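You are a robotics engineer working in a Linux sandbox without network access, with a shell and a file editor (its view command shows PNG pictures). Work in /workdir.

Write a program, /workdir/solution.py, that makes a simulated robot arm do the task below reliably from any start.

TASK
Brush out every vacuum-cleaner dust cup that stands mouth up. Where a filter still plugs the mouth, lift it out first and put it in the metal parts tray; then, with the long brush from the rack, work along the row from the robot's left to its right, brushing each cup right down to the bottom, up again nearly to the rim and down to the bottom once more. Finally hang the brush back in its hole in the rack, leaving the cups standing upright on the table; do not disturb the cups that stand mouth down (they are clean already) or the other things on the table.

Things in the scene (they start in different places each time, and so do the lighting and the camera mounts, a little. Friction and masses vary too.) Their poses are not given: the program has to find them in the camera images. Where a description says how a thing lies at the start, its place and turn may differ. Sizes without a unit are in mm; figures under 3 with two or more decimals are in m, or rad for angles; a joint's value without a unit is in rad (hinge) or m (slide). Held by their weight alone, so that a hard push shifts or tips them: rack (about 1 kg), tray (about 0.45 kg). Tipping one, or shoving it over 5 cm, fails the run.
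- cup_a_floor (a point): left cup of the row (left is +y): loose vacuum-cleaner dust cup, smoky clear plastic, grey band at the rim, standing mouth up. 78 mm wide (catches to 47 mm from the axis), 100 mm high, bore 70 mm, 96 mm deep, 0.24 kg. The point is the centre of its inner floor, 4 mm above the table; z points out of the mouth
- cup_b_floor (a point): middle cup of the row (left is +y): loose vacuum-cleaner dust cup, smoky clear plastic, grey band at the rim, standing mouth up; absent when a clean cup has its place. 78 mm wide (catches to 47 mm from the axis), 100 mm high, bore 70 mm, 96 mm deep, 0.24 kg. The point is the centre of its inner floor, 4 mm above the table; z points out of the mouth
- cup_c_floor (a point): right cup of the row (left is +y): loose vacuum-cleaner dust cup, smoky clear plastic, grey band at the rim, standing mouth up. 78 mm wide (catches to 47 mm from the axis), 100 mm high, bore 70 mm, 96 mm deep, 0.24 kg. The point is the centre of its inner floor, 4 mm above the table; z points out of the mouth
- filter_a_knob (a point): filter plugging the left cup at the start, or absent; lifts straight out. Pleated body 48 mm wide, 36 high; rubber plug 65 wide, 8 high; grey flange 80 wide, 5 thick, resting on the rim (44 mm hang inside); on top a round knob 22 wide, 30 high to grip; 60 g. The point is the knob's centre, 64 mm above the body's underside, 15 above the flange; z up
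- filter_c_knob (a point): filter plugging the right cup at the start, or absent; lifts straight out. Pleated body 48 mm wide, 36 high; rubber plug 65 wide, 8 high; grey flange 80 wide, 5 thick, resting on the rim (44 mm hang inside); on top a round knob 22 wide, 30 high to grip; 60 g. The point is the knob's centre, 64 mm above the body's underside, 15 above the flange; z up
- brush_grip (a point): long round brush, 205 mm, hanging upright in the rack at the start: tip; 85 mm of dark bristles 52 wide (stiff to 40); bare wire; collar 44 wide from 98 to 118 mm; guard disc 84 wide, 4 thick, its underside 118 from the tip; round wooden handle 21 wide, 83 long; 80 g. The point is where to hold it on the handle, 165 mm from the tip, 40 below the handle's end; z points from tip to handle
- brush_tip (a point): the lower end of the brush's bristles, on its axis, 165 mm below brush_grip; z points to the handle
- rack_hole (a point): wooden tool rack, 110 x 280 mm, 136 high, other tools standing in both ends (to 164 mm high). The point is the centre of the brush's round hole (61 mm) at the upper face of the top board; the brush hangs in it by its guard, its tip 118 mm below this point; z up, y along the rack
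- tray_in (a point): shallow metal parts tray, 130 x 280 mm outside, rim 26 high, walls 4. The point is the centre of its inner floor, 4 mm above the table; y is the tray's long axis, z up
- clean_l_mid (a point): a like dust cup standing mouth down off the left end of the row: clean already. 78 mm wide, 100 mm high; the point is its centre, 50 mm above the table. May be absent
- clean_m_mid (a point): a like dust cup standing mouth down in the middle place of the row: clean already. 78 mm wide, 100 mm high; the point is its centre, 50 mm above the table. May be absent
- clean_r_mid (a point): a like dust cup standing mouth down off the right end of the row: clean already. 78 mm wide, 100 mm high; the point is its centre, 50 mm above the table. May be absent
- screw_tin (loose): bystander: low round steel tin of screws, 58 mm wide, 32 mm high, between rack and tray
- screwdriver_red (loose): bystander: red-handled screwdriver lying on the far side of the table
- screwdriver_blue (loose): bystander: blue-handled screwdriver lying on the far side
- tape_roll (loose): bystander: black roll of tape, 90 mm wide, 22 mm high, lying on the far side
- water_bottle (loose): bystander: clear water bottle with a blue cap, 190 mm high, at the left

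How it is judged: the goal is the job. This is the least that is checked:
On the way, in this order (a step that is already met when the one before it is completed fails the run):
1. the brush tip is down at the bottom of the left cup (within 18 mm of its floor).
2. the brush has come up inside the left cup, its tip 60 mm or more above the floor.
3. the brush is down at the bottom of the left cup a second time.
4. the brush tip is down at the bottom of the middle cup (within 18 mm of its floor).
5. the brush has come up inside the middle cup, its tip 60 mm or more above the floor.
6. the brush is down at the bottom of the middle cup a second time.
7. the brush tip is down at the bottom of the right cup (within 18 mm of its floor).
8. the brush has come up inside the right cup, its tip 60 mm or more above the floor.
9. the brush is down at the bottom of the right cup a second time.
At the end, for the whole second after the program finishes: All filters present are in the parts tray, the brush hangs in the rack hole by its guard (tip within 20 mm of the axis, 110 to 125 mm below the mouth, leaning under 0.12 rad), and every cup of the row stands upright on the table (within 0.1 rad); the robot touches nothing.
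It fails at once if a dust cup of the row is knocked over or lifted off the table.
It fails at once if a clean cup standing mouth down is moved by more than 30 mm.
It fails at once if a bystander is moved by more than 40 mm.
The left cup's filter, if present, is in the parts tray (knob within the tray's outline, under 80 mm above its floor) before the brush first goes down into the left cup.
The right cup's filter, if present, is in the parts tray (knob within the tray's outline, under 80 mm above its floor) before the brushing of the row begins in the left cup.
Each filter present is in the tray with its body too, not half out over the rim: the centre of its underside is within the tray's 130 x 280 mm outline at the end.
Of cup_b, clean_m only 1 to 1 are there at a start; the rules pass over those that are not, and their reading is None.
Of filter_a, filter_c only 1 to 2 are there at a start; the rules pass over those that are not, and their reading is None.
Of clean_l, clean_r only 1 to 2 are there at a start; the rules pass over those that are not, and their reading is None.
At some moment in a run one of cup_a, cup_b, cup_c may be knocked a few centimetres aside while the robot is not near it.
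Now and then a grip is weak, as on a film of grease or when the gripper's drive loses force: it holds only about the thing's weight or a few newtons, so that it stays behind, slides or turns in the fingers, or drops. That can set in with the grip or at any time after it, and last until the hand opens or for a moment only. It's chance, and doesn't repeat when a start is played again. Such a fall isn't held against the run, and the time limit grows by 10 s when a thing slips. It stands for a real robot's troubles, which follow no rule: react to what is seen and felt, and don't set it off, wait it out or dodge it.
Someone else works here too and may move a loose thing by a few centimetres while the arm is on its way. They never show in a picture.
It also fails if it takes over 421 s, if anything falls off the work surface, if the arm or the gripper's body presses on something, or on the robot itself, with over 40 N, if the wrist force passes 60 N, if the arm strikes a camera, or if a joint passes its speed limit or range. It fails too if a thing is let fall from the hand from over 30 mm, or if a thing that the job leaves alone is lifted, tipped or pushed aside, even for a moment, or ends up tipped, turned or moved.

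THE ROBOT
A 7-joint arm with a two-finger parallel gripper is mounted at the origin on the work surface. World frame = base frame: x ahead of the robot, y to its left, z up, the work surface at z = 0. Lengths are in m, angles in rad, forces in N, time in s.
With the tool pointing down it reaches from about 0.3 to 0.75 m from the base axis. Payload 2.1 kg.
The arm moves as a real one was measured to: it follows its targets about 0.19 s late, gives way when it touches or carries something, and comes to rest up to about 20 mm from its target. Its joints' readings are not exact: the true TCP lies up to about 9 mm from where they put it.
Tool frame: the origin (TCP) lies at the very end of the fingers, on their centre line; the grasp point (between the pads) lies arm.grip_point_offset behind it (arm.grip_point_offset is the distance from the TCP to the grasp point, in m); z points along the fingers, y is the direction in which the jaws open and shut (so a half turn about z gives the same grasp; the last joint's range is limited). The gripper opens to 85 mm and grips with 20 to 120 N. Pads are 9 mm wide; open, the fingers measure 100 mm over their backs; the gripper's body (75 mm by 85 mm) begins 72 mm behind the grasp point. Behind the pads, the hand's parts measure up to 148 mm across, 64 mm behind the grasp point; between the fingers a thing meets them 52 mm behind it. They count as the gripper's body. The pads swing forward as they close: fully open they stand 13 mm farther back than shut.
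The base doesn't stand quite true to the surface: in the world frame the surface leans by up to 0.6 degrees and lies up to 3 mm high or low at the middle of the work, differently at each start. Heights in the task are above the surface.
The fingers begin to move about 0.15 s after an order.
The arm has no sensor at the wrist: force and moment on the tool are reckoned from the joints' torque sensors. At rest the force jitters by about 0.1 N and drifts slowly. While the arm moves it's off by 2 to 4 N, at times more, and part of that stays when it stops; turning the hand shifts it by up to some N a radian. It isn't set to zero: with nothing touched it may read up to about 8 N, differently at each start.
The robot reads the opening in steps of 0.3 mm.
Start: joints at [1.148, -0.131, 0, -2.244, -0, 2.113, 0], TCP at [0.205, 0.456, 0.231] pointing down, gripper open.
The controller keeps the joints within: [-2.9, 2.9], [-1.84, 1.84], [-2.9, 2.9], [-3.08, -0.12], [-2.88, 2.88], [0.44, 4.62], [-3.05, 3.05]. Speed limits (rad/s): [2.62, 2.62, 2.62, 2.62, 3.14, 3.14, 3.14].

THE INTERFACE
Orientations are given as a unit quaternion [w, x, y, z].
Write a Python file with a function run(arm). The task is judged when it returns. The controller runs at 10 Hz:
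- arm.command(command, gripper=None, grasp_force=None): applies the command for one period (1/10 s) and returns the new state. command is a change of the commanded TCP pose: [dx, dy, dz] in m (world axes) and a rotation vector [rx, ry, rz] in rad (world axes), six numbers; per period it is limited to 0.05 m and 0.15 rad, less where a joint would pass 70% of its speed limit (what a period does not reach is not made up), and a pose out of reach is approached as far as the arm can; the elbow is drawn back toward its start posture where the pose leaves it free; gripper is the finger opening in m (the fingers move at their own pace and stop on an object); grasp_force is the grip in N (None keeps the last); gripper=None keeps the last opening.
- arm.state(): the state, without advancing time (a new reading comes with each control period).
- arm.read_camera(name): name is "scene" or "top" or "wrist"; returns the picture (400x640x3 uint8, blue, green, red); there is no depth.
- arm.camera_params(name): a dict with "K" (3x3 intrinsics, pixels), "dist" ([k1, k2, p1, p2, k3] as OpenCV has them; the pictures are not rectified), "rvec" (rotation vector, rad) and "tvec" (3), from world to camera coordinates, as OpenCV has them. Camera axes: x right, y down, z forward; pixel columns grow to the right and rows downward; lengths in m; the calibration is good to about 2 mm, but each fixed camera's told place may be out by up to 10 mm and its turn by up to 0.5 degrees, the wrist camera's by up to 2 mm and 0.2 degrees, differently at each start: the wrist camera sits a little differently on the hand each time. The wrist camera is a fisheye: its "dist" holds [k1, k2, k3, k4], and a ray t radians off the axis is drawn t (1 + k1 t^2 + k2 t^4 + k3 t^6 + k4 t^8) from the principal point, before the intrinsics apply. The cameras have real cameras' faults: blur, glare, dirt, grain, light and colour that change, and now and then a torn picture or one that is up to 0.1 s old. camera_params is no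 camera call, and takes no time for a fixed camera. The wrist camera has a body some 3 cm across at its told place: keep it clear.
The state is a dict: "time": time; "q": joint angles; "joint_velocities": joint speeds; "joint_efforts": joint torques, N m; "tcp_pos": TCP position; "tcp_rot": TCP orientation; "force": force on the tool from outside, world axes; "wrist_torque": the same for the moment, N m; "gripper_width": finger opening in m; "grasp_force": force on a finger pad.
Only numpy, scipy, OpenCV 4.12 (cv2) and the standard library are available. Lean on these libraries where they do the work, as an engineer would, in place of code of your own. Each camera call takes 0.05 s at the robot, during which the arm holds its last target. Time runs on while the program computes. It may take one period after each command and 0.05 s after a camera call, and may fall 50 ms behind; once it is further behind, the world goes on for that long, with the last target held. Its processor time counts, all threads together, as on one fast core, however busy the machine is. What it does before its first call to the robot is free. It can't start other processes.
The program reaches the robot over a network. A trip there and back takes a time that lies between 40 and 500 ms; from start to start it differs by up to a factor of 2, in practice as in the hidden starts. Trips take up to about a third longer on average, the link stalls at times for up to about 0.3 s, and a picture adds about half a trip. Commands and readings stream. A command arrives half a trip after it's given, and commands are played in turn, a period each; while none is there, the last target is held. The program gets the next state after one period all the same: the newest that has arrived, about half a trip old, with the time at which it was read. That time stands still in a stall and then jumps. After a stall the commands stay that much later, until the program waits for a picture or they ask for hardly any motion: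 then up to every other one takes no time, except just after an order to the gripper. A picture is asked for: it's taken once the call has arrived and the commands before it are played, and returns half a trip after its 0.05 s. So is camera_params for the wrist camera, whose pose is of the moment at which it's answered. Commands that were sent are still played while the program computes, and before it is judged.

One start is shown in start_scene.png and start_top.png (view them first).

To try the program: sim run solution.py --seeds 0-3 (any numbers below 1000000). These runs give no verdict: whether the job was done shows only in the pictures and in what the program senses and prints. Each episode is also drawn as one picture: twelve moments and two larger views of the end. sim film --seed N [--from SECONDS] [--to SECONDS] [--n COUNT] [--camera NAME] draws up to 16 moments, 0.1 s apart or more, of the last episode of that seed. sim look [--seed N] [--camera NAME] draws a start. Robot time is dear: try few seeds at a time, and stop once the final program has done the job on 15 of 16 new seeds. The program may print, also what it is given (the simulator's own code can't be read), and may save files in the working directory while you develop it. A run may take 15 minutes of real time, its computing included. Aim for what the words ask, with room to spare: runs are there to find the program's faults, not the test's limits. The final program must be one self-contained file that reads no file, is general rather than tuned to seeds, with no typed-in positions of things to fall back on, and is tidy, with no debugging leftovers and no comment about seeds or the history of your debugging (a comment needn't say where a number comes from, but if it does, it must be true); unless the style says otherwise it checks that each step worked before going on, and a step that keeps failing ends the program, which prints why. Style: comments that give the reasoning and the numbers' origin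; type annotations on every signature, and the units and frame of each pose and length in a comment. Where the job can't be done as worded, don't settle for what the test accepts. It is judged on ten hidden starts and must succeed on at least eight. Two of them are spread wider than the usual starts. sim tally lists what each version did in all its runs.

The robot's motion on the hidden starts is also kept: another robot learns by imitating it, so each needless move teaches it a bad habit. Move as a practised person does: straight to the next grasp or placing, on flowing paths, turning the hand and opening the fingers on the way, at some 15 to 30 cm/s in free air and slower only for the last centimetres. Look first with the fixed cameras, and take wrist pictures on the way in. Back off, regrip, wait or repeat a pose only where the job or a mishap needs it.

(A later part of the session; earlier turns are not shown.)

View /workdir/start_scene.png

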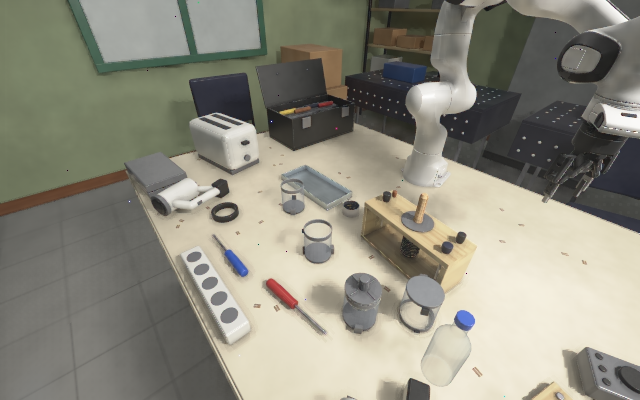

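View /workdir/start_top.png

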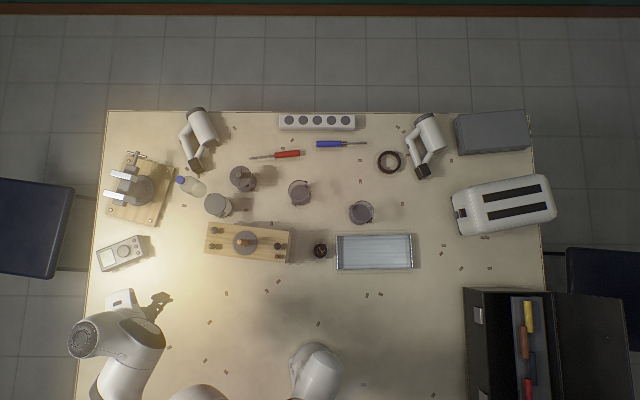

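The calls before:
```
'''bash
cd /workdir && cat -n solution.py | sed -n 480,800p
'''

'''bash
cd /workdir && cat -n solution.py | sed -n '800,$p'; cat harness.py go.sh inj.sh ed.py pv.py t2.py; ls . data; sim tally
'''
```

```text
   480	# The part of the bench that is searched: the arm's reach ahead of it and some more (centre, half sizes; m).
   481	BENCH_CENTRE, BENCH_REACH = np.array([0.53, 0.0, 0.0]), np.array([0.27, 0.58])
   482	
   483	
   484	def survey(top: View, scene: View) -> tuple[Box, Box, list[Cup]]:
   485	    """Find the rack, the tray and the cups (from left to right) in the fixed cameras."""
   486	    yaws = np.radians(np.arange(-36, 37, 4))
   487	    search = Search(top, BENCH_CENTRE, BENCH_REACH, 0.005, 0.16)
   488	    rack_score, base, yaw = search.best_turned(rack_outline, yaws)
   489	    rack = Box(base, yaw, (RACK_W, RACK_L))
   490	    tray_score, base, yaw = search.best_turned(tray_outline, yaws)
   491	    tray = Box(base, yaw, (TRAY_W, TRAY_L))
   492	
   493	    # Round things seen from above are candidates; the scene camera, which may disagree by 25 mm, adds the side view.
   494	    search = Search(top, BENCH_CENTRE, BENCH_REACH, 0.003)
   495	    spots = np.array([spot for model in (COVERED_CUP, OPEN_CUP) for _, spot in search.peaks(model, 10, 0.04)])
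   496	    spots = spots[np.minimum(rack.distance(spots), tray.distance(spots)) > 0.02]
   497	    spots = spots[np.argsort(-spots[:, 1])]
   498	    votes = np.array([cup_likeness(top, spot, 0.004) + cup_likeness(scene, spot, 0.025) for spot in spots])
   499	    likely = np.sort(np.argsort(-votes.max(axis=1))[:12])
   500	
   501	    # The allowed row that fits best. In trial starts cups got votes from about 0.72 up, other things mostly less.
   502	    best, row, kinds = -np.inf, (), ()
   503	    for some in itertools.chain(itertools.combinations(likely, 4), itertools.combinations(likely, 5)):
   504	        if all(apart(spots[a], spots[b]) > 0.07 for a, b in itertools.combinations(some, 2)):
   505	            for pattern in ROWS:
   506	                if len(pattern) == len(some) and (total := np.sum(votes[some, pattern] - 0.72)) > best:
   507	                    best, row, kinds = total, some, pattern
   508	    if not row or rack_score < 0.5 or tray_score < 0.35 or votes[row, kinds].min() < 0.45:
   509	        raise Setback("the fixed cameras do not show the rack, the tray and the row of cups")
   510	
   511	    cups = []
   512	    for place, (index, kind) in enumerate(zip(row, kinds), -1 if kinds[0] == CLEAN else 0):
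   513	        margin = max(0.02, abs(openness(votes[index]))) if 0 <= place <= 2 else np.inf
   514	        cups.append(Cup(spots[index], PLUGGED if place in (0, 2) else CLEAN, margin if kind == OPEN else -margin))
   515	    return rack, tray, cups
   516	
   517	
   518	# ----------------------------------------------------------------------------------------------------------------
   519	# Moving
   520	# ----------------------------------------------------------------------------------------------------------------
   521	
   522	PERIOD = 0.1  # s
   523	FAST, BRISK, SLOW, CREEP = 0.28, 0.15, 0.06, 0.035  # m/s: free air, near things, last centimetres, touching down
   524	TURN_RATE = 0.9  # rad/s, well under the controller's 1.5
   525	GRIP_FORCE = 50.0  # N; the loads weigh under 1 N, but the brush must bear being pressed on a cup's floor
   526	TOUCH = 3.0  # N of push that count as a touch; the reading is off by 2 to 4 N after a move
   527	EASING = np.array([2, 4, 5, 5, 5, 4, 2]) / 27  # averages a path over 0.7 s: round corners, gentle starts and stops
   528	
   529	# The arm is a Franka. Modified Denavit-Hartenberg links: a (m), d (m), twist (quarter turns). With the tool's length
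   530	# (m, from the last joint) they reproduce the TCP that the robot reports.
   531	LINKS = ((0, 0.333, 0), (0, 0, -1), (0, 0.316, 1), (0.0825, 0, 1), (-0.0825, 0.384, -1), (0, 0, 1), (0.088, 0, 1))
   532	TOOL_LENGTH = 0.2984
   533	# True less read joint angles (rad), from a bundle adjustment of wrist pictures of things that stood still.
   534	JOINT_OFFSETS = np.array([0.0, 0.008, 0.002, 0.001, 0.025, -0.013, -0.007])
   535	# The arm hangs on springs and its joints stick, which alone swings the brush's tip by 1 cm when a stroke reverses.
   536	# The joint springs (N m/rad) are assumed. For them the tool springs (N/m, N m/rad) and the friction (N m) were
   537	# fitted to logged moves; joints 1 and 3, which the fit left open, got values like their neighbours'.
   538	JOINT_STIFFNESS = np.diag([40.0, 30, 50, 25, 35, 25, 10])
   539	TOOL_STIFFNESS = np.diag([250.0] * 3 + [6.0] * 3)
   540	JOINT_FRICTION = np.array([0.7, 0.75, 0.7, 0.8, 0.7, 0.7, 0.3])
   541	# Share of the remaining pose error that is trimmed out per period; small, as readings come up to 0.8 s late.
   542	FREE = np.full(6, 0.15)
   543	SIDEWAYS = FREE * [1, 1, 0, 1, 1, 1]  # in contact an error in height must not be fought
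   544	FROZEN = np.zeros(6)
   545	
   546	
   547	def kinematics(q: Array) -> tuple[Array, Rotation, Array]:
   548	    """The TCP's position (m), its rotation and the 6 x 7 Jacobian at joint angles `q` (rad)."""
   549	    frame, axes, origins = np.eye(4), [], []
   550	    for (a, d, twist), angle in zip(LINKS, q):
   551	        link = np.eye(4)
   552	        link[:3, :3] = Rotation.from_euler("XZ", [twist * np.pi / 2, angle]).as_matrix()
   553	        link[:3, 3] = [a, 0, 0] + d * link[:3, 2]
   554	        frame = frame @ link
   555	        axes.append(frame[:3, 2])
   556	        origins.append(frame[:3, 3])
   557	    tcp = frame[:3, 3] + TOOL_LENGTH * frame[:3, 2]
   558	    return tcp, Rotation.from_matrix(frame[:3, :3]), np.hstack([np.cross(axes, tcp - np.array(origins)), axes]).T
   559	
   560	
   561	def difference(pos: Array, rot: Rotation, from_pos: Array, from_rot: Rotation) -> Array:
   562	    """The step between two poses: translation (m) and rotation vector (rad)."""
   563	    return np.append(pos - from_pos, (rot * from_rot.inv()).as_rotvec())
   564	
   565	
   566	def facing(position: Array) -> Rotation:
   567	    """The hand's rotation at a place (m): pointing down, with its camera on the right as seen from the base.
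   568	
   569	    So the camera leads along the row, the last joint stands still, and hovering beside a thing costs no reach.
   570	    """
   571	    return Rotation.from_euler("xz", [np.pi, np.arctan2(position[1], position[0]) + np.pi / 2])
   572	
   573	
   574	class Hand:
   575	    """Makes the true TCP follow smooth paths, and watches the force and the grip meanwhile."""
   576	
   577	    def __init__(self, arm: Any) -> None:
   578	        self.arm = arm
   579	        self.lens = arm.camera_params("wrist")
   580	        self._read(arm.state())
   581	        # The controller's target, which is kept in terms of the joints' readings.
   582	        self.sent = np.array(self.state["tcp_pos"])
   583	        self.sent_rot = Rotation.from_quat(self.state["tcp_rot"], scalar_first=True)
   584	        # Tool frame to camera frame. Asked for once, at rest, which saves a trip over the network per picture.
   585	        to_camera = Rotation.from_rotvec(self.lens["rvec"])
   586	        self.camera_rot = to_camera * self.sent_rot
   587	        self.camera_pos = to_camera.apply(self.sent) + self.lens["tvec"]
   588	        self.goal, self.goal_rot = self.pos, self.rot  # where the true TCP should be
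   589	        self.joints = self.state["q"] + JOINT_OFFSETS  # rad, at the goal
   590	        self.sliding = np.zeros(7)  # the way each joint last went, -1 to 1
   591	        self.trim = np.array([0, 0, 0.005, 0, 0, 0])  # m and rad added to the target; the arm sags by about 5 mm
   592	        self.history = deque([(self.goal, self.goal_rot, self.trim)] * 9, maxlen=9)
   593	        self.free_force = self.force  # the reading with nothing touched
   594	        self.highest = self.pos[2]  # the TCP's greatest height during the last move (m)
   595	        self.opening: float | None = None  # ordered (m)
   596	        self.held_width = 0.0  # of the thing in the fingers (m), 0 without one
   597	
   598	    def _read(self, state: dict[str, Any]) -> None:
   599	        """Take over a state, with the TCP's pose corrected for the joints' offsets."""
   600	        self.state = state
   601	        self.pos, self.rot, _ = kinematics(state["q"] + JOINT_OFFSETS)
   602	        self.force = np.array(state["force"])
   603	        self.width = state["gripper_width"]
   604	
   605	    @property
   606	    def push(self) -> float:
   607	        """The upward force (N) with which something resists the hand."""
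   608	        return float(self.force[2] - self.free_force[2])
   609	
   610	    def _learn_trim(self, gain: Array) -> None:
   611	        """Move the trim toward the value that would have put the arm on its path.
   612	
   613	        The lag varies with the network, so the reading is compared with the nearest of the goals of 0.3 to 0.9 s ago.
   614	        """
   615	        goals, rots, trims = zip(*list(self.history)[:-2])
   616	        index = np.linspace(0, len(goals) - 1, 61)
   617	        trail = np.column_stack([np.interp(index, range(len(goals)), axis) for axis in np.transpose(goals)])
   618	        nearest = np.argmin(np.linalg.norm(trail - self.pos, axis=1) + 0.0002 * np.abs(index - 3.5))
   619	        wanted_rot = Slerp(range(len(rots)), Rotation.concatenate(rots))(index[nearest])
   620	        needed = np.mean(trims[3:6], axis=0) - difference(self.pos, self.rot, trail[nearest], wanted_rot)
   621	        speed = np.linalg.norm(goals[-1] - goals[0]) / (PERIOD * (len(goals) - 1))
   622	        gain = gain / (1 + (speed / BRISK) ** 2)  # at speed the error is mostly inertia, which passes
   623	        limit = np.repeat([0.025, 0.06], 3)
   624	        self.trim = np.clip(self.trim + gain * (needed - self.trim), -limit, limit)
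   625	
   626	    def _feed_forward(self) -> Array:
   627	        """What must be added to the goal (m, rad) to overcome the joints' friction and undo their offsets."""
   628	        pos, rot, jacobian = kinematics(self.joints)
   629	        inverse = jacobian.T @ np.linalg.inv(jacobian @ jacobian.T + 1e-4 * np.eye(6))
   630	        change = inverse @ difference(self.goal, self.goal_rot, pos, rot)
   631	        change -= 0.07 * self.joints[2] * (np.eye(7) - inverse @ jacobian)[2]  # the elbow's return, at its logged rate
   632	        self.joints = self.joints + change
   633	        self.sliding = np.clip(self.sliding + change / 0.003, -1, 1)
   634	        stiffness = JOINT_STIFFNESS + jacobian.T @ TOOL_STIFFNESS @ jacobian
   635	        return jacobian @ (np.linalg.solve(stiffness, JOINT_FRICTION * self.sliding) - JOINT_OFFSETS)
   636	
   637	    def step(self, gain: Array) -> None:
   638	        """Command the goal for one period."""
   639	        self._learn_trim(gain)
   640	        self.history.append((self.goal, self.goal_rot, self.trim))
   641	        offset = self.trim + self._feed_forward()
   642	        target, target_rot = self.goal + offset[:3], Rotation.from_rotvec(offset[3:]) * self.goal_rot
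   643	        change = difference(target, target_rot, self.sent, self.sent_rot)
   644	        self._read(self.arm.command(change, gripper=self.opening, grasp_force=GRIP_FORCE))
   645	        self.sent, self.sent_rot = target, target_rot
   646	        if self.width < self.held_width - 0.008:
   647	            self.held_width = 0.0
   648	            raise Slipped("the fingers have lost what they held")
   649	
   650	    def hold(self, periods: int, gain: Array = FROZEN) -> None:
   651	        """Keep the goal while the arm, which lags, arrives."""
   652	        for _ in range(periods):
   653	            self.step(gain)
   654	
   655	    def move(self, legs: Sequence[Leg], rot: Rotation, pressing: bool = False) -> None:
   656	        """Run through the legs in one flowing motion and turn to `rot` on the way. `pressing` expects a touch."""
   657	        points = np.array([self.goal] + [point for point, _ in legs])
   658	        spans = np.linalg.norm(np.diff(points, axis=0), axis=1) / [speed for _, speed in legs] + 1e-6
   659	        start_rot = self.goal_rot
   660	        turn = (rot * start_rot.inv()).as_rotvec()
   661	        times = np.append(0, np.cumsum(spans)) * max(1.0, np.linalg.norm(turn) / TURN_RATE / spans.sum())
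   662	        ticks = np.arange(-2, times[-1] / PERIOD + 4) * PERIOD
   663	        path = np.column_stack([np.interp(ticks, times, axis) for axis in points.T])
   664	        path = ndimage.convolve1d(path, EASING, axis=0, mode="nearest")
   665	        # The turn goes with the sideways travel, so that the hand does not turn while it goes straight up or down.
   666	        travelled = np.cumsum(np.linalg.norm(np.diff(path, axis=0, prepend=points[:1]) * [1, 1, 0.05], axis=1) + 1e-7)
   667	        self.highest = self.pos[2]
   668	        for point, share in zip(path, travelled / travelled[-1]):
   669	            self.goal, self.goal_rot = point, Rotation.from_rotvec(turn * share) * start_rot
   670	            sinking = self.goal[2] < self.pos[2] - 0.012
   671	            self.step(SIDEWAYS if pressing or self.push > TOUCH else FREE)
   672	            self.highest = max(self.highest, self.pos[2])
   673	            # Both limits (N) are well above the reading's errors and well below the 60 N that are allowed.
   674	            if (sinking and self.push > 10) or np.linalg.norm(self.force - self.free_force) > 28:
   675	                self.goal = self.pos
   676	                raise Blocked("the hand has met something in its way")
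   677	
   678	    def settle(self) -> None:
   679	        """Wait, 1.2 s at most, until a move down has ended within 3 mm sideways and 4 mm in height, or on a touch."""
   680	        for _ in range(12):
   681	            touching = self.push > TOUCH
   682	            if apart(self.pos, self.goal) < 0.003 and (touching or self.pos[2] - self.goal[2] < 0.004):
   683	                return
   684	            self.step(SIDEWAYS if touching else FREE)
   685	
   686	    def picture(self) -> View:
   687	        """A wrist picture of the moment; the hand must be all but still."""
   688	        image = self.arm.read_camera("wrist")
   689	        self._read(self.arm.state())
   690	        to_camera = self.camera_rot * self.rot.inv()
   691	        pose = {"rvec": to_camera.as_rotvec(), "tvec": self.camera_pos - to_camera.apply(self.pos)}
   692	        view = View(image, {**self.lens, **pose}, fisheye=True)
   693	        body = list(itertools.product((-0.02, 0.1), (-0.075, 0.075), (-0.06, -0.1)))  # the gripper; tool frame, m
   694	        view.hide(self.pos + self.rot.apply(body))
   695	        return view
   696	
   697	    def look(self) -> View:
   698	        """A wrist picture at the end of a move in free air. The halt also serves to zero the force and the trim."""
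   699	        self.hold(4)
   700	        view = self.picture()
   701	        self.free_force = self.force
   702	        self.trim = self.trim - 0.7 * difference(self.pos, self.rot, self.goal, self.goal_rot)
   703	        self.history.extend([(self.goal, self.goal_rot, self.trim)] * 9)
   704	        return view
   705	
   706	    def close(self) -> float:
   707	        """Close the fingers and return the width (m) at which they stop."""
   708	        self.opening, opened, still = 0.0, self.width, 0
   709	        for _ in range(25):
   710	            before = self.width
   711	            self.step(FROZEN)
   712	            still = still + 1 if self.width < opened - 0.004 and before - self.width < 0.001 else 0
   713	            # A drive that has lost its force stops too; that takes longer to tell from a stall of the network.
   714	            if still >= (1 if self.state["grasp_force"] > GRIP_FORCE / 2 else 5):
   715	                break
   716	        return self.width
   717	
   718	    def release(self, opening: float) -> None:
   719	        """Open the fingers to `opening` (m) and stop pressing; 0.4 s cover their delay and travel."""
   720	        if self.push > TOUCH:
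   721	            self.goal = np.append(self.goal[:2], self.pos[2])
   722	        self.held_width, self.opening = 0.0, opening
   723	        self.hold(4)
   724	
   725	
   726	# ----------------------------------------------------------------------------------------------------------------
   727	# The job
   728	# ----------------------------------------------------------------------------------------------------------------
   729	
   730	JAWS = 0.055  # m; leaves 16 mm on each side of knob or handle and keeps the hand narrow
   731	CLEARANCE = 0.03  # m above things, and nearly that beside them: the fixed cameras' error and the rounded corners
   732	KNOCK = 0.09  # m that a cup may have been knocked; up to about 80 mm were seen
   733	TRIES = 4  # setbacks in a row that end the program
   734	
   735	
   736	class Job:
   737	    """The state of the work, and its steps."""
   738	
   739	    def __init__(self, arm: Any) -> None:
   740	        self.top, self.rack, self.tray, self.cups = self._survey(arm)
   741	        self.hand = Hand(arm)
   742	        self.grip_offset = arm.grip_point_offset  # m
   743	        self.surface = 0.0  # its height (m) as last measured near the work
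   744	        self.exit: list[Leg] = []  # the way out of where the hand is, with which the next travel begins
   745	        self.in_tray: list[Array] = []  # the filters there (m, tray's frame)
   746	        self.filter_out: Array | None = None  # where a filter that is neither on a cup nor in the tray was last (m)
   747	        self.filter_hang = 0.0  # how far (m) the lowest point of a held filter is below the TCP
   748	        self.dock: Box | Cup = self.rack  # what the brush stands in, or last stood in
   749	        self.brush_hung, self.brush_held = True, False
   750	        self.brush_lost: Array | None = None  # where the hand was (m) when it lost the brush
   751	        self.brush_slid = False  # in the fingers, since it was gripped
   752	        self.guard_in_hand, self.axis_in_hand = np.zeros(3), UP  # tool frame: centre (m), unit vector to the tip
   753	
   754	    @staticmethod
   755	    def _survey(arm: Any) -> tuple[View, Box, Box, list[Cup]]:
   756	        """The top view and the layout, from fresh pictures if a pair is spoilt."""
   757	        for attempt in itertools.count(1):
   758	            top, scene = (View(arm.read_camera(name), arm.camera_params(name)) for name in ("top", "scene"))
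   759	            try:
   760	                return top, *survey(top, scene)
   761	            except Setback:
   762	                if attempt == TRIES:
   763	                    raise
   764	
   765	    # -- Getting about ---------------------------------------------------------------------------------------------
   766	
   767	    def _beside(self, base: Array, distance: float, height: float) -> Array:
   768	        """The point `height` above the surface and `distance` from `base` (m) that brings the camera over it."""
   769	        return base * FLAT + facing(base).apply([distance, 0, 0]) + (self.surface + height) * UP
   770	
   771	    def _skyline(self, points: Array, radius: float) -> Array:
   772	        """The height (m) of whatever a load of `radius` (m) would pass over at each point."""
   773	        things = [(apart(points, cup.base) - CUP_CATCH_R, CUP_H + (FLANGE_T + KNOB_H) * (cup.kind == PLUGGED))
   774	                  for cup in self.cups]
   775	        things += [(apart(points, self.tray.world(spot)) - FLANGE_R, 0.085) for spot in self.in_tray]
   776	        things.append((self.rack.distance(points), RACK_TOOLS_H))
   777	        if not self.brush_held:
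   778	            spread = HANDLE_R if self.dock is self.rack else 0.065  # in a cup the brush may lean
   779	            things.append((apart(points, self.dock.base) - spread, RACK_H - TIP_TO_GUARD + BRUSH_L))
   780	        # 35 mm: the tray's rim and the low bystanders.
   781	        return np.max([np.where(distance < radius + 0.025, top, 0.035) for distance, top in things], axis=0)
   782	
   783	    def _travel(self, end: Array, rot: Rotation, below: float = 0.0, radius: float = 0.04) -> None:
   784	        """Go to `end` (m), or as low over it as is safe, with a load that hangs `below` the TCP (m).
   785	
   786	        Seen from above the way is straight; seen from the side it is a string pulled taut over the skyline.
   787	        """
   788	        legs, self.exit = self.exit, []
   789	        start = legs[-1][0] if legs else self.hand.goal
   790	        line = np.linspace(start, end, 41)
   791	        line[:, 2] = np.maximum(self._skyline(line, radius) + below + CLEARANCE, line[:, 2])
   792	        corners = [0]
   793	        while (at := corners[-1]) < len(line) - 1:
   794	            slopes = (line[at + 1:, 2] - line[at, 2]) / np.arange(1, len(line) - at)
   795	            corners.append(at + 1 + np.flatnonzero(slopes > slopes.max() - 1e-9)[-1])
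   796	        self.hand.move(legs + [(point, FAST) for point in line[corners]], rot)
   797	
   798	    def _look_from(self, point: Array) -> View:
   799	        """Bring the fingertips, or the brush's tip if it is held, to a point (m) and take a wrist picture."""
   800	        if not self.brush_held:
```

```text
   800	        if not self.brush_held:
   801	            self._travel(point, facing(point))
   802	            return self.hand.look()
   803	        end, rot = self._brush_pose(point)
   804	        self._travel(end, rot, end[2] - point[2] + 0.005, BRISTLE_R + 0.004)
   805	        view = self.hand.look()
   806	        self._check_brush(view)
   807	        return view
   808	
   809	    def _overlook(self, base: Array) -> View:
   810	        """A wide picture of all around `base` (m), from above the tallest things and pulled in to stay in reach."""
   811	        point = self._beside(base, 0.13 if self.brush_held else 0.07, 0.22 if self.brush_held else 0.29)
   812	        point[:2] *= min(1.0, 0.69 / np.hypot(*point[:2]))
   813	        return self._look_from(point)
   814	
   815	    def _set_down(self, legs: list[Leg], contact: Array, rot: Rotation, early: float = 0.012) -> None:
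   816	        """Lower the load through `legs` until it touches, expected with the TCP at `contact` or `early` above (m).
   817	
   818	        The aim lies 5 mm deeper: that covers the error in height, and the soft arm turns it into only some 5 N.
   819	        """
   820	        try:
   821	            self.hand.move(legs + [(contact + 0.012 * UP, BRISK), (contact - 0.005 * UP, CREEP)], rot, pressing=True)
   822	        except Blocked:
   823	            if self.hand.pos[2] > contact[2] + early:
   824	                raise
   825	
   826	    def _pinch(self, grasp: Array, rot: Rotation, clear: float, width: float) -> None:
   827	        """Come in along the fingers to the TCP pose (`grasp`, `rot`), from `clear` out, and grip `width` (m)."""
   828	        hand, back = self.hand, -rot.apply(UP)
   829	        out = np.clip(hand.goal[2] - grasp[2] - 0.01, clear + 0.02, clear + 0.035)
   830	        self.exit = [(grasp + (clear + 0.02) * back, BRISK)]
   831	        hand.move([(grasp + out * back, BRISK), (grasp + 0.015 * back, BRISK), (grasp, SLOW)], rot)
   832	        hand.settle()
   833	        opening, closed = hand.opening, hand.close()
   834	        if not width - 0.007 < closed < width + 0.006:
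   835	            hand.release(opening)
   836	            raise Setback(f"the fingers closed to {closed * 1000:.0f} mm instead of {width * 1000:.0f} mm")
   837	        hand.held_width = closed
   838	
   839	    # -- Keeping track of the cups ---------------------------------------------------------------------------------
   840	
   841	    def _find_cup(self, view: View, cup: Cup, model: Model, reach: float) -> tuple[float, Array]:
   842	        """The score and base (m) of the best match within `reach` (m) that is not one of the other cups."""
   843	        others = np.array([other.base for other in self.cups if other is not cup])
   844	        search = Search(view, cup.base * FLAT + self.surface * UP, reach, 0.002)
   845	        best, found = -np.inf, (0.0, cup.base)
   846	        for score, base in search.peaks(model, 4, 0.02):
   847	            merit = score - apart(base, cup.base)  # of two like matches the nearer wins
   848	            if merit > best and apart(others, base).min() > 0.05:
   849	                best, found = merit, (score, base)
   850	        return found
   851	
   852	    def _approach_cup(self, cup: Cup, model: Model, height: float, faint: float, sure: float) -> View:
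   853	        """Hover `height` (m) high beside a cup and place it in the picture, following it if it has been knocked.
   854	
   855	        From 47 mm beside it the camera sees the whole rim past fingers and guard. A cup that was knocked under
   856	        them scores less than `sure` and gets a second look; with less than `faint` it is sought from higher up.
   857	        """
   858	        hidden = False
   859	        for _ in range(4):
   860	            view = self._overlook(cup.base) if hidden else self._look_from(self._beside(cup.base, 0.047, height))
   861	            score, base = self._find_cup(view, cup, model, KNOCK + 0.02 * hidden)
   862	            stayed = apart(base, cup.base) < 0.025
   863	            seen = score > faint and (stayed or cup_likeness(view, base, 0.004).max() > 0.3)
   864	            if seen:
   865	                cup.base = base
   866	                if not hidden and (stayed or score > sure):
   867	                    return view
   868	            hidden = not seen
   869	        raise Setback("a cup is not to be seen near its place")
   870	
   871	    def _judge_from_above(self, view: View, cup: Cup) -> None:
   872	        """Add a hover's evidence. Straight from above open cups scored about 0 and filters under -0.15 in trials."""
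   873	        if (likeness := cup_likeness(view, cup.base, 0.004)).any():
   874	            cup.openness += openness(likeness) + 0.08
   875	
   876	    def _refresh_cups(self, view: View, but: Cup | None = None) -> None:
   877	        """Update the place and kind of the cups that a wrist picture shows aslant, where one can see into them."""
   878	        for cup in self.cups:
   879	            if cup is but or cup.brushed or not 0.25 < view.slant(cup.base + CUP_H * UP) < 0.9:
   880	                continue
   881	            model, sure = (OPEN_CUP, 0.3) if cup.kind == OPEN else (COVERED_CUP, 0.42)
   882	            score, base = self._find_cup(view, cup, model, 0.03 if cup.kind == CLEAN else KNOCK)
   883	            if score > 0.6 * sure and (likeness := cup_likeness(view, base, 0.004)).max() > 0.35:
   884	                cup.openness += openness(likeness)
   885	                if score > sure:
   886	                    cup.base = base
   887	
   888	    def _refresh_box(self, view: View, box: Box, model: Callable[[float], Model]) -> None:
   889	        """Update the pose of the rack or the tray if the picture shows enough of it."""
   890	        search = Search(view, box.base * FLAT + self.surface * UP, 0.06, 0.003, 0.16)
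   891	        score, base, yaw = search.best_turned(model, box.yaw + np.radians(np.arange(-12, 13, 2)))
   892	        if score > 0.3:
   893	            box.base, box.yaw = base, yaw
   894	
   895	    # -- The filters -----------------------------------------------------------------------------------------------
   896	
   897	    def take_filter(self, cup: Cup) -> None:
   898	        """Grip the filter of a cup by its knob; the way out leads straight up."""
   899	        self.hand.opening = JAWS
   900	        view = self._approach_cup(cup, FILTER_ON_CUP, 0.195, faint=0.45, sure=0.65)
   901	        self._judge_from_above(view, cup)
   902	        if cup.kind != PLUGGED:  # the fixed cameras were wrong
   903	            return
   904	        cup.base, share = snap_disc(view, FILTER_ON_CUP, cup.base)
   905	        if share < 0.4:
   906	            raise Setback("the filter's flange does not show clearly")
   907	        self.surface = cup.base[2]
   908	        self._refresh_cups(view, but=cup)
   909	        grasp = cup.base + (CUP_H + FLANGE_T + 0.0065) * UP  # the fingertips stay just clear of the flange
   910	        self._pinch(grasp, facing(grasp), KNOB_H, 2 * KNOB_R)
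   911	        cup.openness = np.inf
   912	        self.exit = [(self.hand.goal + 0.015 * UP, 0.08), (self.hand.goal + (FILTER_BELOW + 0.026) * UP, BRISK)]
   913	        self.filter_out, self.filter_hang = grasp, self.hand.pos[2] - cup.base[2] - (CUP_H - FILTER_BELOW)
   914	
   915	    def put_filter(self) -> None:
   916	        """Carry the held filter to a free spot of the tray and set it down."""
   917	        hand, hang = self.hand, self.filter_hang
   918	        # Two flanges need 80 mm between their axes; the spots stay near the middle, away from the tray's neighbours.
   919	        more = any(cup.kind == PLUGGED for cup in self.cups)
   920	        spots = np.array([(0, y, 0) for y in ((0.05,) if more else (0.0, -0.05, 0.05, -0.085, 0.085))])
   921	        room = np.min([np.minimum(apart(spots, other), 0.095) for other in self.in_tray or [np.ones(3)]], axis=0)
   922	        spot = spots[np.argmax(room)]
   923	        above = self.tray.world(spot) * FLAT + (self.surface + hang + 0.075) * UP
   924	        self._travel(above, facing(above), hang, FLANGE_R)
   925	        view = hand.look()
   926	        view.hide(hand.pos + ring(FLANGE_R + 0.003, FOOT_TO_FLANGE - hang))
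   927	        self._refresh_box(view, self.tray, tray_outline)
   928	        contact = self.tray.world(spot) * FLAT + (self.surface + TRAY_FLOOR + hang) * UP
   929	        # A filter that has slid down in the fingers touches early, by the knob's height at most.
   930	        self._set_down([(np.append(contact[:2], hand.goal[2] - 0.015), BRISK)], contact, facing(contact), 0.025)
   931	        hand.hold(2, SIDEWAYS)
   932	        hand.release(hand.held_width + 0.022)
   933	        self.in_tray.append(spot)
   934	        self.filter_out = None
   935	        self.exit = [(hand.goal + 0.045 * UP, BRISK)]
   936	
   937	    def _is_new(self, view: View, centre: Array) -> bool:
   938	        """Whether what a view shows at `centre` (m) is none of the round things that are accounted for."""
   939	        known = [cup.base + z * UP for cup in self.cups for z in (0, CUP_H)]
   940	        known += [self.tray.world(spot) + FOOT_TO_FLANGE * UP for spot in self.in_tray]
   941	        rays = np.array(known + [self._guard_at(self.rack)]) - view.eye
   942	        hits = view.eye + rays * ((centre[2] - view.eye[2]) / rays[:, 2])[:, None]
   943	        # The tape and the tin pass for the black plug, but they were there from the start.
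   944	        spot, around = (self.top.sample(self.top.layers, centre + np.array([ring(radius, 0) for radius in radii]))
   945	                        for radii in ((0.01, 0.02, 0.03, 0.04), (0.08, 0.12)))
   946	        was_black = np.mean(spot[..., 0] < np.median(around[..., 0]) - 1.0) > 0.15
   947	        return apart(hits, centre).min() > 0.035 and not was_black
   948	
   949	    def _sight_filter(self, view: View, spots: Array, slack: float, turns: int) -> tuple[Sighting, float] | None:
   950	        """The loose filter if it is within `slack` of one of `spots` (m), and the height (m) of what it rests on."""
   951	        best, least = None, 0.58  # in trials filters scored 0.69 or more, and unknown clutter up to 0.55
   952	        for spot, on_rack in itertools.product(spots, (False, True)):
   953	            floor = self.surface + on_rack * RACK_H
   954	            if view.slant(spot * FLAT) > 0.8 or (on_rack and self.rack.distance(spot) > slack):
   955	                continue
   956	            for found in sight_filter(view, spot * FLAT + floor * UP, slack, turns):
   957	                supported = on_rack == (self.rack.distance(found.centre) < 1e-6)
   958	                if found.score > least and supported and self._is_new(view, found.centre):
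   959	                    best, least = (found, floor), found.score
   960	        return best
   961	
   962	    def recover_filter(self) -> None:
   963	        """Find the filter that was lost and get it into the tray."""
   964	        hand = self.hand
   965	        hand.opening = JAWS
   966	        view = self._overlook(self.filter_out)
   967	        self._refresh_box(view, self.tray, tray_outline)
   968	        for cup in self.cups:  # it may have stayed in its cup, or have dropped back
   969	            if cup.kind == OPEN and view.slant(cup.base + CUP_H * UP) < 0.9:
   970	                score, base = self._find_cup(view, cup, FILTER_ON_CUP, 0.03)
   971	                likeness = cup_likeness(view, base, 0.004)
   972	                if score > 0.5 and likeness[PLUGGED] > max(0.35, likeness[OPEN] + 0.05):
   973	                    cup.base, cup.cover, cup.openness, self.filter_out = base, PLUGGED, -1.0, None
   974	                    return
   975	
   976	        # Its look changes with the line of sight, so the surroundings are searched in squares of 12 cm.
   977	        tiles = self.filter_out + 0.12 * np.array(list(itertools.product(range(-2, 3), range(-2, 3), [0])))
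   978	        rough = self._sight_filter(view, tiles, 0.06, 16)
   979	        if rough:
   980	            centre = rough[0].centre
   981	            view = self._look_from(self._beside(centre, 0.047, centre[2] + 0.15))
   982	        if not rough or not (close := self._sight_filter(view, centre[None], 0.03, 48)):
   983	            self.filter_out = (self.filter_out + self.tray.base) / 2  # it flew the way that the hand was going
   984	            raise Setback("the dropped filter is not to be seen")
   985	        found, floor = close
   986	        self.filter_out = found.centre
   987	        ends = self.tray.local(found.centre + np.outer([-FOOT_TO_FLANGE, KNOB_H / 2], found.axis))
   988	        if np.all(np.abs(ends[:, :2]) < np.array(self.tray.size) / 2 - 0.012):  # it fell into the tray
   989	            self.in_tray.append(self.tray.local(found.centre) * FLAT)
   990	            self.filter_out = None
   991	            return
   992	        self._pick_up_filter(found, floor)
   993	
   994	    def _pick_up_filter(self, found: Sighting, floor: float) -> None:
   995	        """Grip a stray filter that rests at height `floor` (m) from above, by whichever end points up."""
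   996	        standing, by_knob = found.axis[2] > 0.9, found.axis[2] > 0
   997	        along, width = (0.022, 2 * KNOB_R) if by_knob else (-0.028, 2 * BODY_R)  # from the flange's centre (m)
   998	        grasp = found.centre + along * found.axis - 0.012 * UP
   999	        # The jaws go across a lying filter's axis. Of the turns that do, take the least that leaves them room.
  1000	        usual = facing(grasp)
  1001	        across = np.arctan2(*found.axis[1::-1]) - usual.as_euler("xyz")[2]
  1002	        turns = np.radians([0, 30, -30, 60, -60, 90]) if standing else [(across + np.pi / 2) % np.pi - np.pi / 2]
  1003	        for turn in turns:
  1004	            rot = Rotation.from_euler("z", turn) * usual
  1005	            fingers = grasp + rot.apply([(0, side * (width / 2 + 0.03), 0) for side in (-1, 1)])
  1006	            room = [apart(fingers, cup.base).min() - CUP_CATCH_R for cup in self.cups]
  1007	            if floor > self.surface or min(*room, self.rack.distance(fingers).min()) > 0.005:
  1008	                break
  1009	        else:
  1010	            raise Setback("the dropped filter lies too close to a cup or the rack to be gripped")
  1011	        self.hand.opening = width + 0.03
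  1012	        self._pinch(grasp, rot, 0.07, width)
  1013	        self.filter_hang = self.hand.pos[2] - floor
  1014	
  1015	    # -- The brush -------------------------------------------------------------------------------------------------
  1016	
  1017	    def _guard_at(self, dock: Box | Cup) -> Array:
  1018	        """The guard's centre (m) when the brush is upright in the rack or in a cup."""
  1019	        return dock.base * FLAT + (self.surface + (GUARD_ON_RACK if dock is self.rack else CUP_FLOOR + GUARD_TO_TIP)) * UP
< truncated lines 221-327 >
...0.006)
  1127	        self.dock = cup
  1128	        floor, rot = self._dip(bottom, CUP_H - CUP_FLOOR)
  1129	
  1130	        # While the arm arrives, make sure that the cup's foot shows all round the brush, as far as one can see it.
  1131	        hand.hold(3, SIDEWAYS)
  1132	        view = hand.picture()
  1133	        self._check_brush(view)
  1134	        score, _ = Search(view, cup.base, 0.008, 0.002).best(CUP_FOOT)
  1135	        # If a second look has found it in the same place, it was the light that hid its foot.
  1136	        if score < 0.2 and (cup.missed_at is None or apart(cup.missed_at, cup.base) > 0.01):
  1137	            cup.missed_at = cup.base
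  1138	            raise Setback("the cup was knocked from under the brush")
  1139	        if self.brush_slid:  # the grip is weak or short: let the brush stand in the cup and grip it afresh
  1140	            self._let_brush_go()
  1141	            raise Setback("the brush has slid in the fingers")
  1142	        if hand.push > TOUCH:  # the floor, felt, is better than the floor seen
  1143	            self.surface += hand.pos[2] - floor[2]
  1144	            floor[2] = hand.pos[2]
  1145	
  1146	        # The easing takes 20 mm off the turning point, which leaves the tip 1 cm under the rim.
  1147	        self._set_down([(floor + 0.107 * UP, BRISK)], floor, rot)
  1148	        hand.settle()
  1149	        if hand.highest < floor[2] + 0.07 or hand.pos[2] > floor[2] + 0.01:
  1150	            raise Setback("the brush did not make its full stroke")
  1151	        cup.brushed = True
  1152	
  1153	    def _let_brush_go(self) -> None:
  1154	        """Open the fingers on the standing brush; the way out leads up past the handle's end."""
  1155	        self.hand.release(JAWS)
  1156	        self.brush_held = False
  1157	        self.exit = [(self.hand.goal + 0.085 * UP, BRISK)]
  1158	
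  1159	    def hang_brush(self) -> None:
  1160	        """Hang the brush in the rack, and see that it hangs by its guard."""
  1161	        hand, rack = self.hand, self.rack
  1162	        view = self._look_from(self._beside(rack.base, 0.047, RACK_TOOLS_H + 0.035))
  1163	        score, base = Search(view, rack.base * FLAT + self.surface * UP, 0.05, 0.001, 0.035).best(HOLE)
  1164	        if score < 0.3:  # the hole scored 0.5 to 0.8 in trials, the wood's grain under 0.2
  1165	            self._refresh_box(view, rack, rack_outline)
  1166	            score, base = Search(view, rack.base, 0.008, 0.001, 0.035).best(HOLE)
  1167	            if score < 0.12:
  1168	                raise Setback("the rack's hole is not to be seen")
  1169	        rack.base = base
  1170	        self.dock = rack
  1171	        self._dip(rack.base + (RACK_H - TIP_TO_GUARD) * UP, TIP_TO_GUARD)
  1172	        hand.hold(2, SIDEWAYS)
  1173	        self._let_brush_go()
  1174	        view = self._look_from(self.exit[-1][0])
  1175	        score, guard = Search(view, self._guard_at(rack), 0.02, 0.0015).best(GUARD)
  1176	        guard, share = snap_disc(view, GUARD, guard)
  1177	        # The collar has 8.5 mm of play in the hole, and the height by apparent size is good to about 5 mm.
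  1178	        if score < 0.4 or apart(guard, rack.base) > 0.013 or guard[2] > self._guard_at(rack)[2] + 0.01:
  1179	            raise Setback("the brush does not hang in its hole")
  1180	        self.brush_hung = True
  1181	
  1182	    # -- The whole -------------------------------------------------------------------------------------------------
  1183	
  1184	    def next_step(self) -> bool:
  1185	        """Do the next thing that needs doing. Returns False when nothing is left."""
  1186	        plugged = [cup for cup in self.cups if cup.kind == PLUGGED]
  1187	        dirty = [cup for cup in self.cups if cup.kind == OPEN and not cup.brushed]
  1188	        brush_wanted = bool(dirty and not plugged)
  1189	        if self.filter_out is not None and self.hand.held_width:
  1190	            self.put_filter()
  1191	        elif self.filter_out is not None:
  1192	            self.recover_filter()
  1193	        elif self.brush_lost is not None:
  1194	            self.recover_brush()
  1195	        elif self.brush_held and brush_wanted:
  1196	            self.brush_cup(dirty[0])
  1197	        elif self.brush_held:
  1198	            self.hang_brush()
  1199	        elif brush_wanted or not self.brush_hung:
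  1200	            self.take_brush()
  1201	        elif plugged:
  1202	            self.take_filter(plugged[0])
  1203	        else:
  1204	            return False
  1205	        return True
  1206	
  1207	    def _take_stock(self, setback: Setback) -> None:
  1208	        """Note what a setback has done to the load, and leave the hand a safe way on."""
  1209	        hand = self.hand
  1210	        if isinstance(setback, Slipped):
  1211	            if self.brush_held:
  1212	                self.brush_held, self.brush_lost = False, hand.pos
  1213	            else:
  1214	                self.filter_out = hand.pos
  1215	            self.exit = [(np.append(hand.goal[:2], max(hand.goal[2], 0.25)), FAST)]
  1216	        elif isinstance(setback, Blocked) and not self.exit:
  1217	            self.exit = [(hand.goal + 0.04 * UP, BRISK)]
  1218	
  1219	    def do(self) -> None:
  1220	        """Work until all is done; raise the last setback if they keep coming."""
  1221	        in_a_row = 0
  1222	        for _ in range(40):  # an undisturbed job has 9 steps at most
  1223	            try:
  1224	                if not self.next_step():
  1225	                    return
  1226	                in_a_row = 0
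  1227	            except Setback as setback:
  1228	                in_a_row += 1
  1229	                if in_a_row == TRIES:
  1230	                    raise
  1231	                print(f"Trying again: {setback}.")
  1232	                self._take_stock(setback)
  1233	        raise Setback("the same steps keep having to be done over")
  1234	
  1235	
  1236	def run(arm: Any) -> None:
  1237	    """Do the job, or stop and say why it cannot be done."""
  1238	    try:
  1239	        Job(arm).do()
  1240	    except Setback as setback:
  1241	        print(f"Stopped: {setback}.")
  1242	    else:
  1243	        print("Done: the filters are in the tray, the cups are brushed and the brush hangs in the rack.")


# ---- development recorder (not part of the solution) ----
import pickle as _pk, time as _tm, traceback as _tb, builtins as _b
np.set_printoptions(precision=3, suppress=True, linewidth=200)
_run = run; _rec = {}
def print(*a): _b.print('[%5.1f]' % _rec['arm'].state()['time'], *a)
def _wrap(o, name, f):
    g = getattr(o, name) if isinstance(o, type) else o[name]
    def w(*a, **k):
        r = g(*a, **k); f(r, *a, **k); return r
    setattr(o, name, w) if isinstance(o, type) else o.__setitem__(name, w)
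_mm = lambda v: np.round(np.asarray(v) * 1e3).astype(int).tolist()
_L = []
def _n(*a): _L.append(' '.join(str(round(x, 2)) if isinstance(x, (float, np.floating)) else str(x) for x in a))
def _flush(tag):
    print(tag, ' | '.join(_L)); _L.clear()
_wrap(Job, '__init__', lambda r, j, a: print(' '.join('OFD'[c.kind] + str(_mm(c.base[:2])) + '%.2f' % c.openness for c in j.cups), 'rack', _mm(j.rack.base[:2]), 'tray', _mm(j.tray.base[:2])))
_fc = Job._find_cup
def _fc2(j, v, c, m, reach):
    r = _fc(j, v, c, m, reach)
    if _rec.get('ap'): _n('cup', r[0], _mm((r[1] - c.base)[:2]))
    return r
Job._find_cup = _fc2
_ap = Job._approach_cup
def _ap2(*a, **k):
    _rec['ap'] = 1
    try: return _ap(*a, **k)
    finally: _rec['ap'] = 0
Job._approach_cup = _ap2
_wrap(globals(), 'snap_disc', lambda r, *a: _n('disc', r[1], 'z', _mm(r[0][2])))
_wrap(Search, 'best', lambda r, s, m: _n({id(HOLE): 'hole', id(CUP_FOOT): 'foot'}[id(m)], r[0]) if m is HOLE or m is CUP_FOOT else None)
_wrap(Hand, 'close', lambda r, h: _n('close', _mm(h.pos - h.goal), _mm(r), round(h.state['grasp_force'])))
_rl = Hand.release
def _rl2(h, o): _n('release', round(h.push, 1)); _rl(h, o)
Hand.release = _rl2
_wrap(Hand, 'settle', lambda r, h: _n('top', _mm(h.highest - h.pos[2]), 'push', round(h.push, 1)) if h.held_width else None)
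_wrap(Job, '_check_brush', lambda r, j, v: _n('SLID', _mm(j.guard_in_hand), j.axis_in_hand) if j.brush_slid else None)
_wrap(Job, '_sight_brush', lambda r, j, v, d: _n('sightB', r.score, _mm(r.centre), r.axis))
_wrap(Job, '_sight_filter', lambda r, j, v, a, s, t: _n('sightF', r[0].score, _mm(r[0].centre), r[0].axis) if r else _n('noF'))
for _name in ('take_filter', 'put_filter', 'recover_filter', 'recover_brush', 'take_brush', 'brush_cup', 'hang_brush'):
    def _mk(g, name):
        def w(*a):
            try: return g(*a)
            finally: _flush(name)
        return w
    setattr(Job, _name, _mk(getattr(Job, _name), _name))
def run(arm):
    _rec.update(arm=arm); log = []; views = []
    _wrap(View, '__init__', lambda r, s, image, params, fisheye=False: views.append((image, dict(params), fisheye, arm.state())))
    _wrap(Hand, 'step', lambda r, h, g: log.append((h.goal, h.goal_rot.as_quat(), h.trim, h.state, h.pos, h.rot.as_quat())))
    try: _run(arm)
    except Exception: _b.print(_tb.format_exc())
    f = 'data/r_%d.pkl' % _tm.time_ns(); _pk.dump((log, views), open(f, 'wb')); _b.print(f)
#!/bin/bash
# usage: go.sh seeds [extra harness]
if [ -f p_task.py ]; then cat p_vision.py p_motion.py p_task.py > solution.py; fi
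cat solution.py harness.py $2 > dev.py
sim run dev.py --seeds $1 > last.txt; cat last.txt >> all.txt
python3 - <<'P'
import re,os
t=open('last.txt').read()
for blk in re.split(r'(?m)^(?=seed \d+: )',t):
    m=re.match(r'seed (\d+):.*?(data/r_\d+.pkl)',blk,re.S)
    if m: os.rename(m[2],'data/run%s.pkl'%m[1])
print(re.sub(r' *data/r_\d+.pkl\n','',t))
P
#!/bin/bash
# inj.sh seeds "python expr of (job,hand) that triggers a drop"
cat > h_inj.py <<P
_step0 = Hand.step; _inj = dict(n=0, k=0); _nx = Job.next_step
def _nx2(self): _inj['job'] = self; return _nx(self)
Job.next_step = _nx2
def _step1(self, *a, **k):
    job, hand = _inj.get('job'), self
    _inj['k'] = _inj['k'] + 1 if self.held_width else 0; t = _inj['k'] / 10
    if not _inj['n'] and self.held_width and ($2): _inj['n'] = 1; print('INJECT drop at', self.pos)
    if 1 <= _inj['n'] <= ${3:-3}:
        _inj['n'] += 1; keep = self.opening; self.opening = 0.03
        try: return _step0(self, *a, **k)
        finally: self.opening = keep
    return _step0(self, *a, **k)
Hand.step = _step1
P
./go.sh $1 h_inj.py
import sys
s=open('solution.py').read()
def rep(a,b,n=1):
    global s
    assert s.count(a)>=1,a
    assert n!=1 or s.count(a)==1,('multi',a)
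    s=s.replace(a,b)
def between(a,b,new):
    global s
    i=s.index(a);j=s.index(b,i);s=s[:i]+new+s[j:]
def save(): open('solution.py','w').write(s)
import pickle,numpy as np,cv2,sys
# pv.py seed:time ...   (crop with prefix c)
ims=[]
for a in sys.argv[1:]:
    crop=a[0]=='c';s,t=a.lstrip('c').split(':');views=pickle.load(open(f'data/run{s}.pkl','rb'))[1]
    v=views[int(t[1:])] if t[0]=='i' else min(views,key=lambda v:abs(v[3]['time']-float(t)));i=v[0]
    i=(255*np.clip(i/np.percentile(i,98),0,1)**.8).astype('u1')
    if crop:i=cv2.resize(i[100:300,140:460],None,fx=2,fy=2,interpolation=cv2.INTER_CUBIC)
    cv2.putText(i,'%s %.1f'%(s,v[3]['time']),(5,20),0,.7,(0,0,255),2);ims.append(i)
ims+=[0*ims[0]]*(-len(ims)%3)
cv2.imwrite('v.png',np.vstack([np.hstack(ims[j:j+3]) for j in range(0,len(ims),3)]))
from solution import *
import pickle,time
np.set_printoptions(precision=3,suppress=True,linewidth=200)
def V(v):
    x=View(*v[:3])
    if v[2]:
        P,r,_=kinematics(v[3]['q']+JOINT_OFFSETS);x.hide(P+r.apply(list(itertools.product((-0.02, 0.1), (-0.075, 0.075), (-0.06, -0.1)))))
    return x
for s in (9,10,12,13,14,16,18,20,24):
    views=pickle.load(open(f'data/run{s}.pkl','rb'))[1];j=Job.__new__(Job);j.rack,j.tray,j.cups=survey(V(views[0]),V(views[1]));j.surface=0;j.top=V(views[0]);j.in_tray=[]
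    v=V(views[-3]);t=time.time();j._refresh_cups(v)
    if s<17:
        j._refresh_box(v,j.tray,tray_outline)
        tiles=v.eye*FLAT+0.12*np.array(list(itertools.product(range(-2,3),range(-2,3),[0])))
        r=j._sight_filter(v,tiles,.06,16);print(s,time.time()-t,r,r and v.project(r[0].centre))
    else:
        print(s,[(round(x.score,2),v.project(x.centre).round().tolist(),x.axis) for x in [j._sight_brush(v,d) for d in [j.rack]+j.cups if v.slant(j._guard_at(d))<.9]],time.time()-t)
.:
a.py
all.txt
ba.py
data
dev.py
ed.py
fit.py
fit2.py
go.sh
h_cal.py
h_inj.py
harness.py
inj.sh
last.txt
log0.txt
mont.py
old
per.py
pics
probe0.py
probe1.py
pv.py
solution.py
start_scene.png
start_top.png
t1.py
t2.py
t3.py
t4.py
tr.py
v.png
v0.png
v1.png
v2.png
v3.png
wv.py

data:
probe1.pkl
run0.pkl
run1.pkl
run10.pkl
run11.pkl
run12.pkl
run13.pkl
run14.pkl
run15.pkl
run16.pkl
run18.pkl
run2.pkl
run20.pkl
run21.pkl
run23.pkl
run24.pkl
run25.pkl
run26.pkl
run27.pkl
run28.pkl
run3.pkl
run32.pkl
run34.pkl
run4.pkl
run5.pkl
run6.pkl
run7.pkl
run8.pkl
run9.pkl
s0.pkl
s1.pkl
s10.pkl
s11.pkl
s12.pkl
s13.pkl
s14.pkl
s15.pkl
s16.pkl
s17.pkl
s18.pkl
s19.pkl
s2.pkl
s20.pkl
s21.pkl
s22.pkl
s23.pkl
s24.pkl
s25.pkl
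s26.pkl
s27.pkl
s28.pkl
s29.pkl
s3.pkl
s30.pkl
s31.pkl
s32.pkl
s33.pkl
s34.pkl
s35.pkl
s36.pkl
s37.pkl
s38.pkl
s39.pkl
s4.pkl
s5.pkl
s6.pkl
s7.pkl
s8.pkl
s9.pkl
versions 1-1: 1 runs
version 2, probe0.py: 40 runs, on seeds 0-39; peak wrist force 0 N, highest fall 0 mm, largest shift of a thing to be left alone 0 mm
version 3, probe1.py: 1 runs, on seeds 0; peak wrist force 1 N, highest fall 0 mm, largest shift of a thing to be left alone 0 mm
version 4, dev.py: 1 runs, on seeds 0; peak wrist force 6 N, highest fall 0 mm, largest shift of a thing to be left alone 0 mm
version 5, dev.py: 2 runs, on seeds 0-1; peak wrist force 22 N, highest fall 0 mm, largest shift of a thing to be left alone 0 mm
version 6, dev.py: 3 runs, on seeds 3-5; peak wrist force 51 N, highest fall 1 mm, largest shift of a thing to be left alone 0 mm
version 7, dev.py: 3 runs, on seeds 11,15,26; peak wrist force 3 N, highest fall 0 mm, largest shift of a thing to be left alone 57 mm
version 8, dev.py: 8 runs, on seeds 1-8; peak wrist force 11 N, highest fall 0 mm, largest shift of a thing to be left alone 0 mm
version 9, dev.py: 3 runs, on seeds 9-10,12; peak wrist force 4 N, highest fall 97 mm, largest shift of a thing to be left alone 0 mm
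version 10, dev.py: 3 runs, on seeds 13-14,16; peak wrist force 5 N, highest fall 82 mm, largest shift of a thing to be left alone 0 mm
version 11, dev.py: 3 runs, on seeds 18,20,24; peak wrist force 5 N, highest fall 126 mm, largest shift of a thing to be left alone 31 mm
version 12, dev.py: 3 runs, on seeds 21,23,25; peak wrist force 9 N, highest fall 2 mm, largest shift of a thing to be left alone 0 mm
version 13, dev.py: 6 runs, on seeds 3,8,27-28,32,34; peak wrist force 9 N, highest fall 0 mm, largest shift of a thing to be left alone 0 mm
The program as it stands hasn't run.
```

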